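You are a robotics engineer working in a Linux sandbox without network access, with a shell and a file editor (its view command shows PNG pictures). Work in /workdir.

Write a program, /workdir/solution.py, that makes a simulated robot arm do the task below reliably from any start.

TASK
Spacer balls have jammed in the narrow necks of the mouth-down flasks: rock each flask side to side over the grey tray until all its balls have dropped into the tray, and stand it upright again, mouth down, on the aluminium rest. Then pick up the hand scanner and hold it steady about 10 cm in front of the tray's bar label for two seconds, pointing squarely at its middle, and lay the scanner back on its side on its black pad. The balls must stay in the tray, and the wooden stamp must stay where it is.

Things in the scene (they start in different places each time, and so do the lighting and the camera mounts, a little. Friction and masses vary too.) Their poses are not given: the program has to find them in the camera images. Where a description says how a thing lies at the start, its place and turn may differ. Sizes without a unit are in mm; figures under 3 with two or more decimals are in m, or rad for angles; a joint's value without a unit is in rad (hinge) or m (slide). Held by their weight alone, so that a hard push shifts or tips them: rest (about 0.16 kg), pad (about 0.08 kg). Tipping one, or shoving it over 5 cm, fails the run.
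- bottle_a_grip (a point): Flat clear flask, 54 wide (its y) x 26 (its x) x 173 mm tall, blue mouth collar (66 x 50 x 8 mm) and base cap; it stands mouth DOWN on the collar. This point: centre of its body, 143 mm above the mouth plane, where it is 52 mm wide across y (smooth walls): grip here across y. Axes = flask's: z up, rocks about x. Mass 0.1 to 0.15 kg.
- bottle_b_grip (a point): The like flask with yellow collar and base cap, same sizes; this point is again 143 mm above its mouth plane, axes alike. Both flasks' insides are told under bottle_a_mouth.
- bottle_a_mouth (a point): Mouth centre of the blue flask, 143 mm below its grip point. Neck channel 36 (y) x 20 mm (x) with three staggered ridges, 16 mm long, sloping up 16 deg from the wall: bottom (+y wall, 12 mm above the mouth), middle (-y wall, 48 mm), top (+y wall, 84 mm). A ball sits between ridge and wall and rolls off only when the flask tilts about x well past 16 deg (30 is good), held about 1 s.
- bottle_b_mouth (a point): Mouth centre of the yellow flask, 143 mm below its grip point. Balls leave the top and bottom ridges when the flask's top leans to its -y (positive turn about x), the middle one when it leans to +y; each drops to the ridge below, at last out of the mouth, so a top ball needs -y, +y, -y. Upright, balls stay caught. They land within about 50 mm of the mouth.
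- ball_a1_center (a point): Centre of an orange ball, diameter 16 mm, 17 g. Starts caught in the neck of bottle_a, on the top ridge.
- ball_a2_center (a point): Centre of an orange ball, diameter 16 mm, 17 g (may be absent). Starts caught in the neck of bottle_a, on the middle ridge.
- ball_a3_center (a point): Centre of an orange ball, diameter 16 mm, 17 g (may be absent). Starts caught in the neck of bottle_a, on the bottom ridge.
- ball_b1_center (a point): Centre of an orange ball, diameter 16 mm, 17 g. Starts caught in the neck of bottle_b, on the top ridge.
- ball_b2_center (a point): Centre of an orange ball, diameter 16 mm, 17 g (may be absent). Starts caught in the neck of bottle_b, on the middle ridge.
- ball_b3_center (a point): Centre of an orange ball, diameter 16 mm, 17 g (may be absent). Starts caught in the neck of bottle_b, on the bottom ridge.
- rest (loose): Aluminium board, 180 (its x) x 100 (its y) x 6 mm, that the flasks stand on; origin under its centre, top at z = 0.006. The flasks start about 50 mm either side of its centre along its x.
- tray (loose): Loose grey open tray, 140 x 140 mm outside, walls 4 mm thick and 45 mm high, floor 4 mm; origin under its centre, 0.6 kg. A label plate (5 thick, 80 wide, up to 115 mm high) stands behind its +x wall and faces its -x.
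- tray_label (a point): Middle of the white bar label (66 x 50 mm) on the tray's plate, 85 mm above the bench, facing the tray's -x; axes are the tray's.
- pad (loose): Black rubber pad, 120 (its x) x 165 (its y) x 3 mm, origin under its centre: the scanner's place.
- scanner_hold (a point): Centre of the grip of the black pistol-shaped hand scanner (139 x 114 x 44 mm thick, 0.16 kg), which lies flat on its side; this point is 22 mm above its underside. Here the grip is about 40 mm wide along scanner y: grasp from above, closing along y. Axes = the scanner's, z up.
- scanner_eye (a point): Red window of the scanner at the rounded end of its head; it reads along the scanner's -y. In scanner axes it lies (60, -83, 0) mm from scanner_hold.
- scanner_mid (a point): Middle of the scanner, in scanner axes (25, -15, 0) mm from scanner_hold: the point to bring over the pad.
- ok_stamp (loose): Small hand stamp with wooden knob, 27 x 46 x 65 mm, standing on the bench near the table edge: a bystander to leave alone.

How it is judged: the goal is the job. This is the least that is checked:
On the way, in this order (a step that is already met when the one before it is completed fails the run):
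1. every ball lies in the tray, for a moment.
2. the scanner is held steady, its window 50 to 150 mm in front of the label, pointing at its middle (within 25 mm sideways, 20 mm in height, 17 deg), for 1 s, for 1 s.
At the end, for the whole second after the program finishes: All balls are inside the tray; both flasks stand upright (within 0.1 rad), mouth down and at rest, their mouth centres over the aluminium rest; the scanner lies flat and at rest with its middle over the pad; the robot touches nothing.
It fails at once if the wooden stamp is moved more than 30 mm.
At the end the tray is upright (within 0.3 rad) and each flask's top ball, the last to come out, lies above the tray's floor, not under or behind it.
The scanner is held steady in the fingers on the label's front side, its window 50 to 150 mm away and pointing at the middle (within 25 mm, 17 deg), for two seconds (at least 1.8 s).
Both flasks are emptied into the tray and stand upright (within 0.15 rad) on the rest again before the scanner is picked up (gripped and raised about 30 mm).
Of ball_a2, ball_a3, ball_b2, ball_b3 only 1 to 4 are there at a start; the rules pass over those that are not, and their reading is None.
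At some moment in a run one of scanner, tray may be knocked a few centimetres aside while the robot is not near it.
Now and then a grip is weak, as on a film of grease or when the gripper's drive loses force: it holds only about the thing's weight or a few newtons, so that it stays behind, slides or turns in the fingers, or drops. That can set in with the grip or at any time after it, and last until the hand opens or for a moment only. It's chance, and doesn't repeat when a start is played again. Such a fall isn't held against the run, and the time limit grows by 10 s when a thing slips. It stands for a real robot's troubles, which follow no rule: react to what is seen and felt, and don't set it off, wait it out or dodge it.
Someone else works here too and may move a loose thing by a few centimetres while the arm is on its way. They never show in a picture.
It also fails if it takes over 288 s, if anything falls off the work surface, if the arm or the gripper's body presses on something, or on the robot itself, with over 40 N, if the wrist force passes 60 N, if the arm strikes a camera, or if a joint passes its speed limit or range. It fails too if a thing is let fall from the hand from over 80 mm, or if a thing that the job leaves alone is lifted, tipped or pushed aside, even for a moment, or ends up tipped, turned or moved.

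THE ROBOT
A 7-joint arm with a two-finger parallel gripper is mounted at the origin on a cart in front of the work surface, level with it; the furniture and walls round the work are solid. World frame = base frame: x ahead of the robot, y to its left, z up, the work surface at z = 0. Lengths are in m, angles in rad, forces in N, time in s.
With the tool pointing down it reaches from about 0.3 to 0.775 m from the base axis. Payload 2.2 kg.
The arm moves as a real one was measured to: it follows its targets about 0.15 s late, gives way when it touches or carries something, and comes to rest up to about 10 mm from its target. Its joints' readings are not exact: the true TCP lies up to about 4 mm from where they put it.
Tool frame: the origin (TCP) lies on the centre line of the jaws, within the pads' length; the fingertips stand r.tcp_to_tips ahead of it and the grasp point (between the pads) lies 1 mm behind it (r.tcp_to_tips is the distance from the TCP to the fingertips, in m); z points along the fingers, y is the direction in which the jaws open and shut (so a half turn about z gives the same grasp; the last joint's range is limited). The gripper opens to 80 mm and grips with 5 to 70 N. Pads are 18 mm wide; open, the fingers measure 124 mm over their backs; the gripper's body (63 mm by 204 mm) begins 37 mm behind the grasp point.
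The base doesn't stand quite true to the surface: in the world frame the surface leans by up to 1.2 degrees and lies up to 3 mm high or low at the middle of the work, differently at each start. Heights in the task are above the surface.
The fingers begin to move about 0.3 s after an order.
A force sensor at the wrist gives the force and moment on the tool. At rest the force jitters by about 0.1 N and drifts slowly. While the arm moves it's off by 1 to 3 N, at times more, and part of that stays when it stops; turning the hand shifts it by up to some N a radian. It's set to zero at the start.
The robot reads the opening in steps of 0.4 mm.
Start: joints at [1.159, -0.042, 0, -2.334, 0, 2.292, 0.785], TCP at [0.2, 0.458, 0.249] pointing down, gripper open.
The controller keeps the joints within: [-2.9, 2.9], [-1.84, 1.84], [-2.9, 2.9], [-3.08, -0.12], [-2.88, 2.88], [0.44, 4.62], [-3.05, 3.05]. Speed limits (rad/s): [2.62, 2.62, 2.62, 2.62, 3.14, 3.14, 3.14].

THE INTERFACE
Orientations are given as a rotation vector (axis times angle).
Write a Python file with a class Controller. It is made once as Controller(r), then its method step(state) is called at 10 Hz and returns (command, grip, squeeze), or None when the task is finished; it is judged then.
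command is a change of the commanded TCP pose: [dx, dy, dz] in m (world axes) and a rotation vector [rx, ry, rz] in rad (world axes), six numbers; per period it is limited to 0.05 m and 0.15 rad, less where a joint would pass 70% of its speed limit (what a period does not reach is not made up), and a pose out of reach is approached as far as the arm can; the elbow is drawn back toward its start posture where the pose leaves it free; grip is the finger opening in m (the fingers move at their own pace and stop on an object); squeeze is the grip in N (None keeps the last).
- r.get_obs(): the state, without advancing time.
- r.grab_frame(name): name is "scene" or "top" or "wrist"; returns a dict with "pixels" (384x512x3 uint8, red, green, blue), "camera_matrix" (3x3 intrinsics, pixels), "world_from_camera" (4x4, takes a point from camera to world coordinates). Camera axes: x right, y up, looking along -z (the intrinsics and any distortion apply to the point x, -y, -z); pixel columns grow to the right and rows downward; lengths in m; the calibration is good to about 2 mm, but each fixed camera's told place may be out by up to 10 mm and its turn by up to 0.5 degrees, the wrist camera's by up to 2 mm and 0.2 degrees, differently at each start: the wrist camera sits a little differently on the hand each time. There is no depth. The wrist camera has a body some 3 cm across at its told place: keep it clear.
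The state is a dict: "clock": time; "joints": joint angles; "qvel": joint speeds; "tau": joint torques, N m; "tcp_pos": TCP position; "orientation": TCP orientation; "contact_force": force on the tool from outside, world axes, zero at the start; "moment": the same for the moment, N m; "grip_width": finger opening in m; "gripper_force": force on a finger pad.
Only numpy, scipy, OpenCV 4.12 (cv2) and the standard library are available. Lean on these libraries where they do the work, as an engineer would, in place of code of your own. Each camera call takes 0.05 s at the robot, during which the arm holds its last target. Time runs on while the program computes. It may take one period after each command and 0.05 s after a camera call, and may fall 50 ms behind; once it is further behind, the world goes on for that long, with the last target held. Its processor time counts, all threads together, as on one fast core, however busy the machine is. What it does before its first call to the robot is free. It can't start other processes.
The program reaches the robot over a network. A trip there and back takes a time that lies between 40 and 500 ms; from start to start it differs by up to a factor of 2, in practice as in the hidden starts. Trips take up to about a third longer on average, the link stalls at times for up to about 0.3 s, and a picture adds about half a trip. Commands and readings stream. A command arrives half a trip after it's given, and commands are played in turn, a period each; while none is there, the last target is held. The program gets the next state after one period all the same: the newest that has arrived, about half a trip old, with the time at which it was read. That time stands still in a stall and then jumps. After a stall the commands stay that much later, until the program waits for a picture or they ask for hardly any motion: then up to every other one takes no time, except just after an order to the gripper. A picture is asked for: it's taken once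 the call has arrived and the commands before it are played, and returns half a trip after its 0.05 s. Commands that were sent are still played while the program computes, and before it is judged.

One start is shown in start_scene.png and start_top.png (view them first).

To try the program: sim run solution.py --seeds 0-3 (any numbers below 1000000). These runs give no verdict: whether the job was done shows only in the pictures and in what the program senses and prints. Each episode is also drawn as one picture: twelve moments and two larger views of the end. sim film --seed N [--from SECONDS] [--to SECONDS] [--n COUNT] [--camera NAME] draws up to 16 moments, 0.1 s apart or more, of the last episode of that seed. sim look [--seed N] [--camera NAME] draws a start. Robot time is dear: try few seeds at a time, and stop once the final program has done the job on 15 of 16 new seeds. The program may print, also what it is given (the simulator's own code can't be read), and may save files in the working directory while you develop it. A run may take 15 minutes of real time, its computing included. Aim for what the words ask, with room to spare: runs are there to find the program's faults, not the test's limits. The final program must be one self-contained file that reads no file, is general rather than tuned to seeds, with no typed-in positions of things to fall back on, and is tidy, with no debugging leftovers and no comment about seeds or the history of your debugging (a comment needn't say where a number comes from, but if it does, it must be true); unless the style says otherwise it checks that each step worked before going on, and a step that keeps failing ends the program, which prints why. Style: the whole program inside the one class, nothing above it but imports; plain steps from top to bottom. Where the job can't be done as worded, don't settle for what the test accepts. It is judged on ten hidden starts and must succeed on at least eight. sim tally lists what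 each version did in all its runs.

View /workdir/start_scene.png

View /workdir/start_top.png

```bash
cd /workdir; ls -la; sim --help; sim run --help; sim look --help; sim film --help; nproc; python3 -V
```

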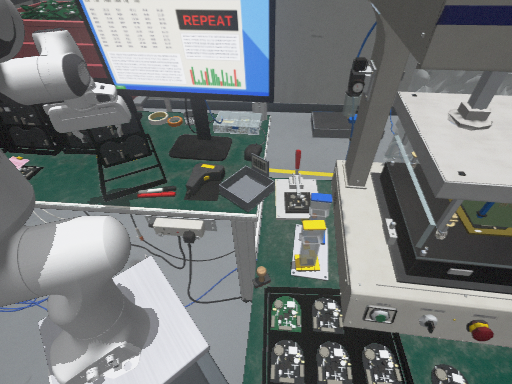

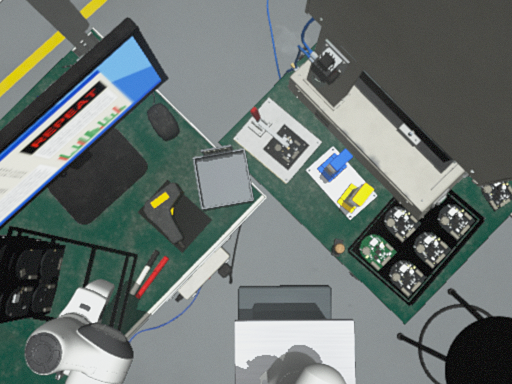

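```text
total 684
drwxr-xr-x  3 agent agent   4096 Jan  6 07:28 .
drwxr-xr-x 23 root  root    4096 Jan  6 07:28 ..
drwxr-xr-x  2 agent agent   4096 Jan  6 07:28 pics
-rw-r--r--  1 agent agent 329653 Jan  1  1970 start_scene.png
-rw-r--r--  1 agent agent 354817 Jan  1  1970 start_top.png
usage: sim [-h] {run,look,film,tally} ...

positional arguments:
  {run,look,film,tally}

options:
  -h, --help            show this help message and exit
usage: sim run [-h] [--seeds SEEDS] [--film] program

positional arguments:
  program

options:
  -h, --help     show this help message and exit
  --seeds SEEDS
  --film
usage: sim look [-h] [--seed SEED] [--camera CAMERA]

options:
  -h, --help       show this help message and exit
  --seed SEED
  --camera CAMERA
usage: sim film [-h] [--seed SEED] [--from START] [--to STOP] [--n N]
                [--camera CAMERA]

options:
  -h, --help       show this help message and exit
  --seed SEED
  --from START
  --to STOP
  --n N
  --camera CAMERA
4
Python 3.13.15
```

```bash
cd /workdir; mkdir -p dev; cat > dev/probe.py <<'E'
import numpy as np, cv2, pickle, time, os
class Controller:
    def __init__(s,r):
        s.r=r
        print([a for a in dir(r) if not a.startswith('_')], r.tcp_to_tips)
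    def step(s,st):
        d={n:s.r.grab_frame(n) for n in ('scene','top','wrist')}
        d['st']=st
        np.set_printoptions(precision=4,suppress=True)
        print(st)
        for n in ('scene','top','wrist'): print(n,d[n]['camera_matrix'],d[n]['world_from_camera'],list(d[n]))
        pickle.dump(d,open('/workdir/dev/p_%d.pkl'%int(time.time()*1000),'wb'))
        return None
E
sim run dev/probe.py --seeds 0-1; ls dev pics; for i in 2 3 4 5 6 7; do sim look --seed $i --camera top; done; python3 -c "import matplotlib"; pip list 2>/dev/null
```

```text
seed 0: ran (2.48 s)
  peaks (forces smoothed over 0.04 s; joint_speed as a share of its limit): {'wrist_N': 0.03, 'joint_speed': 0.0}
  printed:
    ['Unreachable', 'get_obs', 'grab_frame', 'tcp_to_tips'] 0.008
    {'clock': 0.0, 'joints': array([ 1.1589, -0.0426,  0.0001, -2.3373, -0.    ,  2.2922,  0.7854]), 'qvel': array([-0.0032, -0.0014, -0.0028, -0.    ,  0.0016,  0.005 ,  0.0003]), 'tau': array([ -0.1307, -27.2087,  -0.171 ,  21.2442,   0.4707,   2.4437,
             0.0412]), 'tcp_pos': array([0.1996, 0.4571, 0.2483]), 'orientation': array([ 2.6276,  1.7196, -0.0032]), 'contact_force': array([0., 0., 0.]), 'moment': array([-0.0016, -0.001 , -0.0024]), 'gripper_force': 0.0, 'grip_width': 0.080514}
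    scene [[277.9212   0.     257.6935]
     [  0.     277.9212 190.5157]
     [  0.       0.       1.    ]] [[ 0.8052  0.415  -0.4236  0.1205]
     [-0.592   0.5201 -0.6157 -0.4439]
     [-0.0352  0.7465  0.6644  0.6702]
     [ 0.      0.      0.      1.    ]] ['pixels', 'camera_matrix', 'world_from_camera']
    top [[530.0402   0.     253.1913]
     [  0.     530.0402 189.2027]
     [  0.       0.       1.    ]] [[-0.0002  0.9982 -0.0595  0.4251]
     [-1.     -0.0007 -0.0099  0.089 ]
     [-0.0099  0.0595  0.9982  1.4278]
     [ 0.      0.      0.      1.    ]] ['pixels', 'camera_matrix', 'world_from_camera']
    wrist [[388.3913   0.     260.8667]
     [  0.     388.3913 189.2893]
     [  0.       0.       1.    ]] [[ 0.9156  0.3756  0.1432  0.2192]
     [-0.402   0.8555  0.3263  0.5324]
     [ 0.     -0.3563  0.9344  0.3316]
     [ 0.      0.      0.      1.    ]] ['pixels', 'camera_matrix', 'world_from_camera']
seed 1: ran (2.04 s)
  peaks (forces smoothed over 0.04 s; joint_speed as a share of its limit): {'wrist_N': 0.03, 'joint_speed': 0.0}
  printed:
    ['Unreachable', 'get_obs', 'grab_frame', 'tcp_to_tips'] 0.008
    {'clock': 0.0, 'joints': array([ 1.1589, -0.0426,  0.0001, -2.3373,  0.    ,  2.2923,  0.7854]), 'qvel': array([-0.0028, -0.0001,  0.0035,  0.0023,  0.0019,  0.0024,  0.0016]), 'tau': array([ -0.4173, -26.8071,  -0.4615,  21.4363,   0.4852,   2.4758,
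             0.0407]), 'tcp_pos': array([0.1996, 0.4571, 0.2483]), 'orientation': array([ 2.6276,  1.7196, -0.0032]), 'contact_force': array([0., 0., 0.]), 'moment': array([ 0.0024, -0.0054,  0.0016]), 'gripper_force': 0.0, 'grip_width': 0.080514}
    scene [[277.9212   0.     257.6935]
     [  0.     277.9212 190.5157]
     [  0.       0.       1.    ]] [[ 0.8059  0.4079 -0.4291  0.1494]
     [-0.5919  0.5354 -0.6025 -0.4162]
     [-0.016   0.7396  0.6729  0.6783]
     [ 0.      0.      0.      1.    ]] ['pixels', 'camera_matrix', 'world_from_camera']
    top [[530.0402   0.     253.1913]
     [  0.     530.0402 189.2027]
     [  0.       0.       1.    ]] [[-0.0191  0.9996 -0.0191  0.4429]
     [-0.9998 -0.019   0.005   0.0973]
     [ 0.0047  0.0192  0.9998  1.4182]
     [ 0.      0.      0.      1.    ]] ['pixels', 'camera_matrix', 'world_from_camera']
    wrist [[388.3913   0.     260.8667]
     [  0.     388.3913 189.2893]
     [  0.       0.       1.    ]] [[ 0.9156  0.3756  0.1432  0.2192]
     [-0.402   0.8555  0.3263  0.5324]
     [ 0.     -0.3563  0.9344  0.3316]
     [ 0.      0.      0.      1.    ]] ['pixels', 'camera_matrix', 'world_from_camera']
2 run
dev:
p_1799220737088.pkl
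p_1799220737917.pkl
probe.py

pics:
picture: /workdir/pics/look_1.png
picture: /workdir/pics/look_2.png
picture: /workdir/pics/look_3.png
picture: /workdir/pics/look_4.png
picture: /workdir/pics/look_5.png
picture: /workdir/pics/look_6.png
Traceback (most recent call last):
  File "<string>", line 1, in <module>
    import matplotlib
ModuleNotFoundError: No module named 'matplotlib'
```

```bash
cd /workdir; cat > dev/m.py <<'E'
import cv2,numpy as np,sys
ims=[cv2.imread(f'pics/look_{i}.png') for i in range(1,7)]
print(ims[0].shape)
ims=[cv2.resize(i[60:320,90:430],None,fx=2,fy=2,interpolation=cv2.INTER_CUBIC) for i in ims]
cv2.imwrite('dev/o.png',np.vstack([np.hstack(ims[:3]),np.hstack(ims[3:])]))
import pickle,glob
d=pickle.load(open(sorted(glob.glob('dev/p_*.pkl'))[0],'rb'))
cv2.imwrite('dev/o2.png',np.hstack([cv2.resize(d[n]['pixels'][...,::-1],None,fx=2,fy=2,interpolation=cv2.INTER_CUBIC) for n in ('scene','wrist')]))
E
python3 dev/m.py
```

View /workdir/dev/o.png

View /workdir/dev/o2.png

```text
(384, 512, 3)
```

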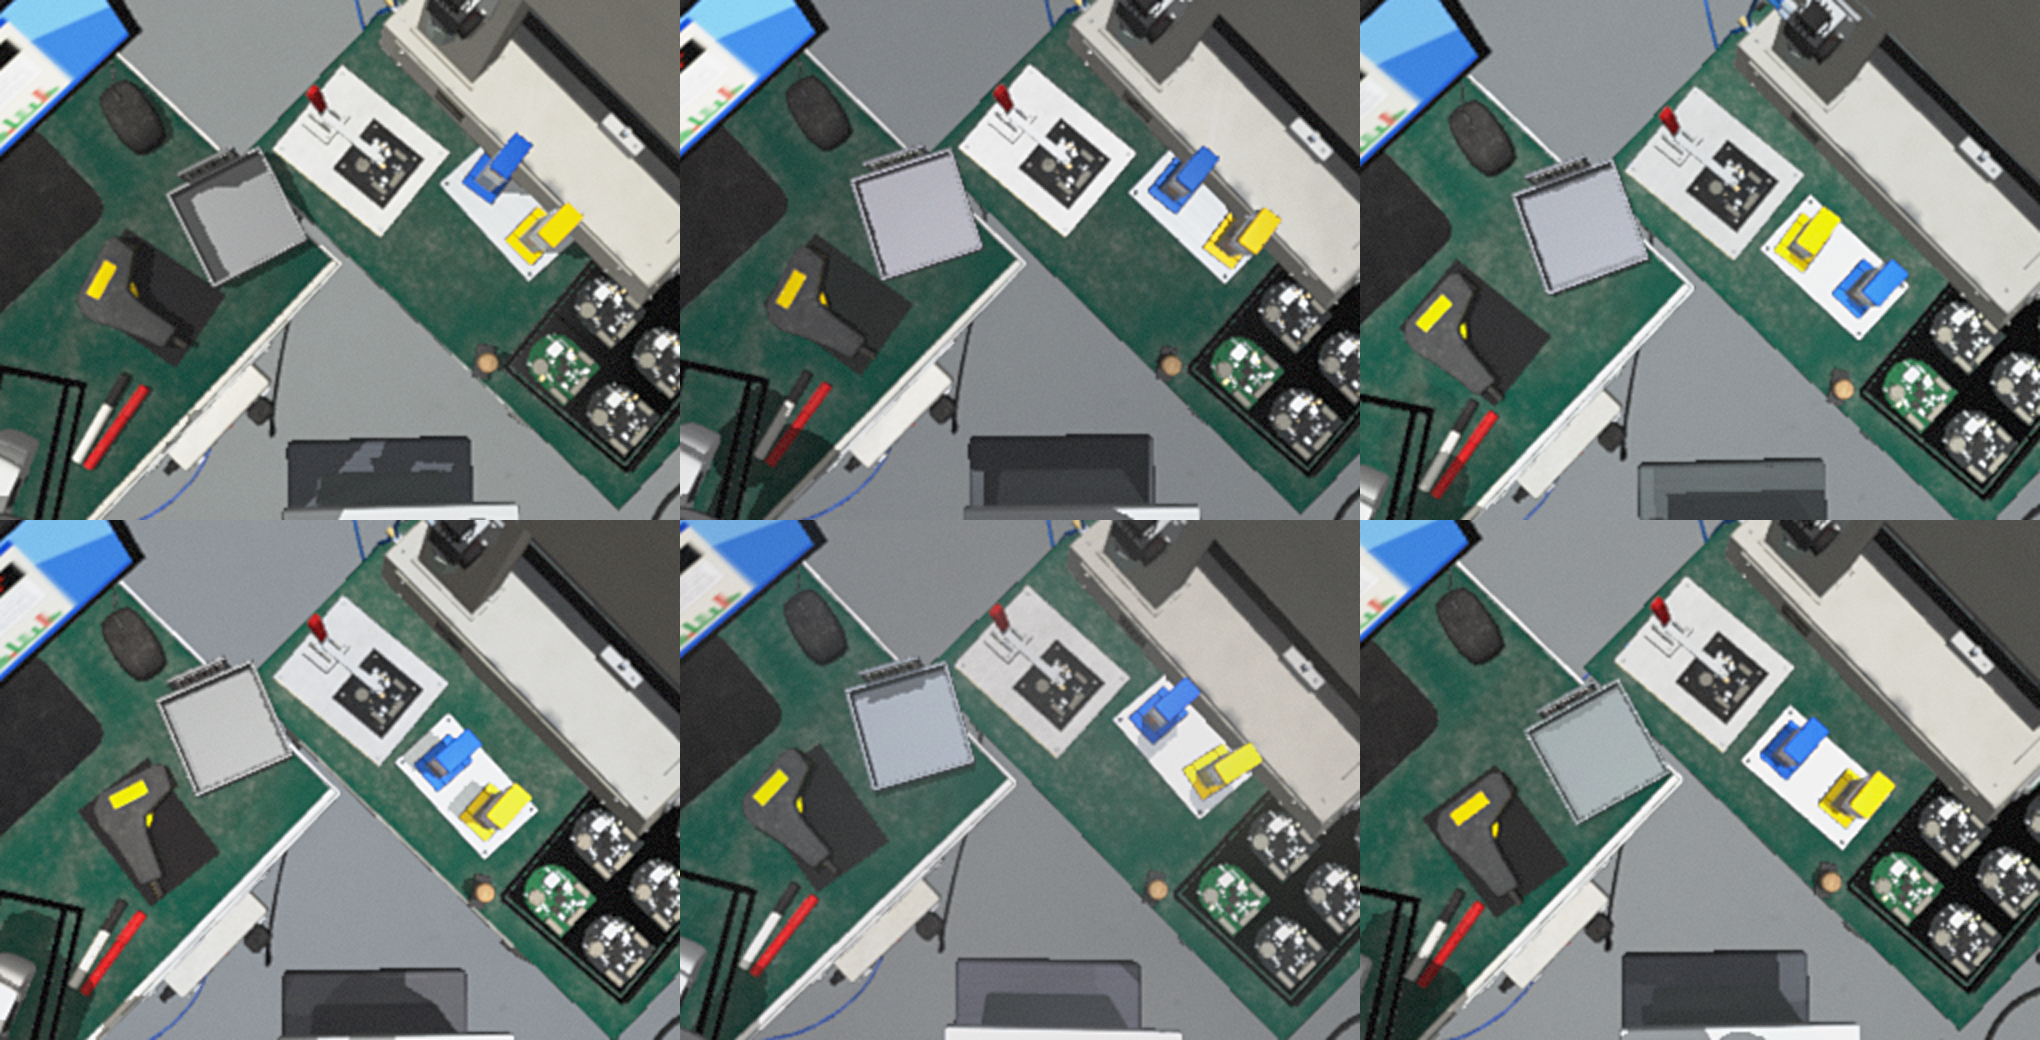

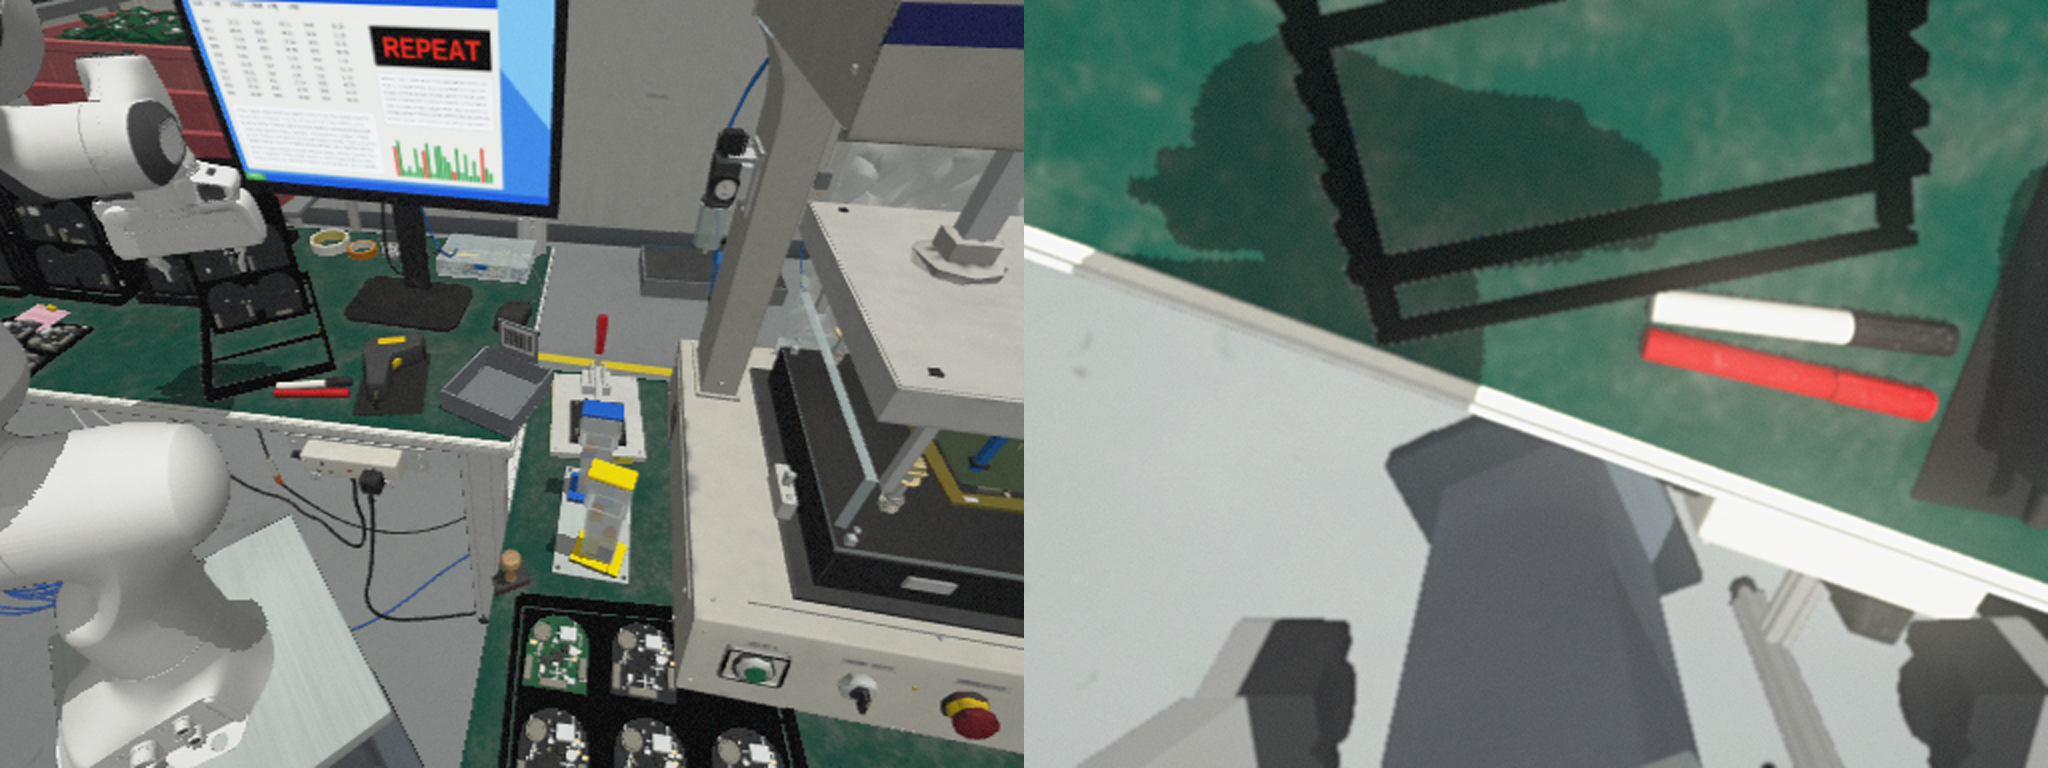

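```bash
cd /workdir; cat > dev/m.py <<'E'
import cv2,numpy as np,sys,pickle,glob
d=pickle.load(open(sorted(glob.glob('dev/p_*.pkl'))[0],'rb'))
im=cv2.resize(d['top']['pixels'][...,::-1],None,fx=3,fy=3,interpolation=cv2.INTER_CUBIC)
f=d['top'];K=f['camera_matrix'];T=f['world_from_camera']
def pr(p):
    c=T[:3,:3].T@(np.array(p)-T[:3,3]); c*=[1,-1,-1]; u=K@c; return tuple(((u[:2]/u[2]+.5)*3).astype(int))
for x in np.arange(0,.9,.1):
  for y in np.arange(-.6,.71,.1):
    cv2.circle(im,pr([x,y,0]),3,(0,0,255),-1); cv2.putText(im,'%.1f,%.1f'%(x,y),pr([x,y,0]),0,.35,(255,0,255))
cv2.imwrite('dev/o.png',im)
E
python3 dev/m.py
```

View /workdir/dev/o.png

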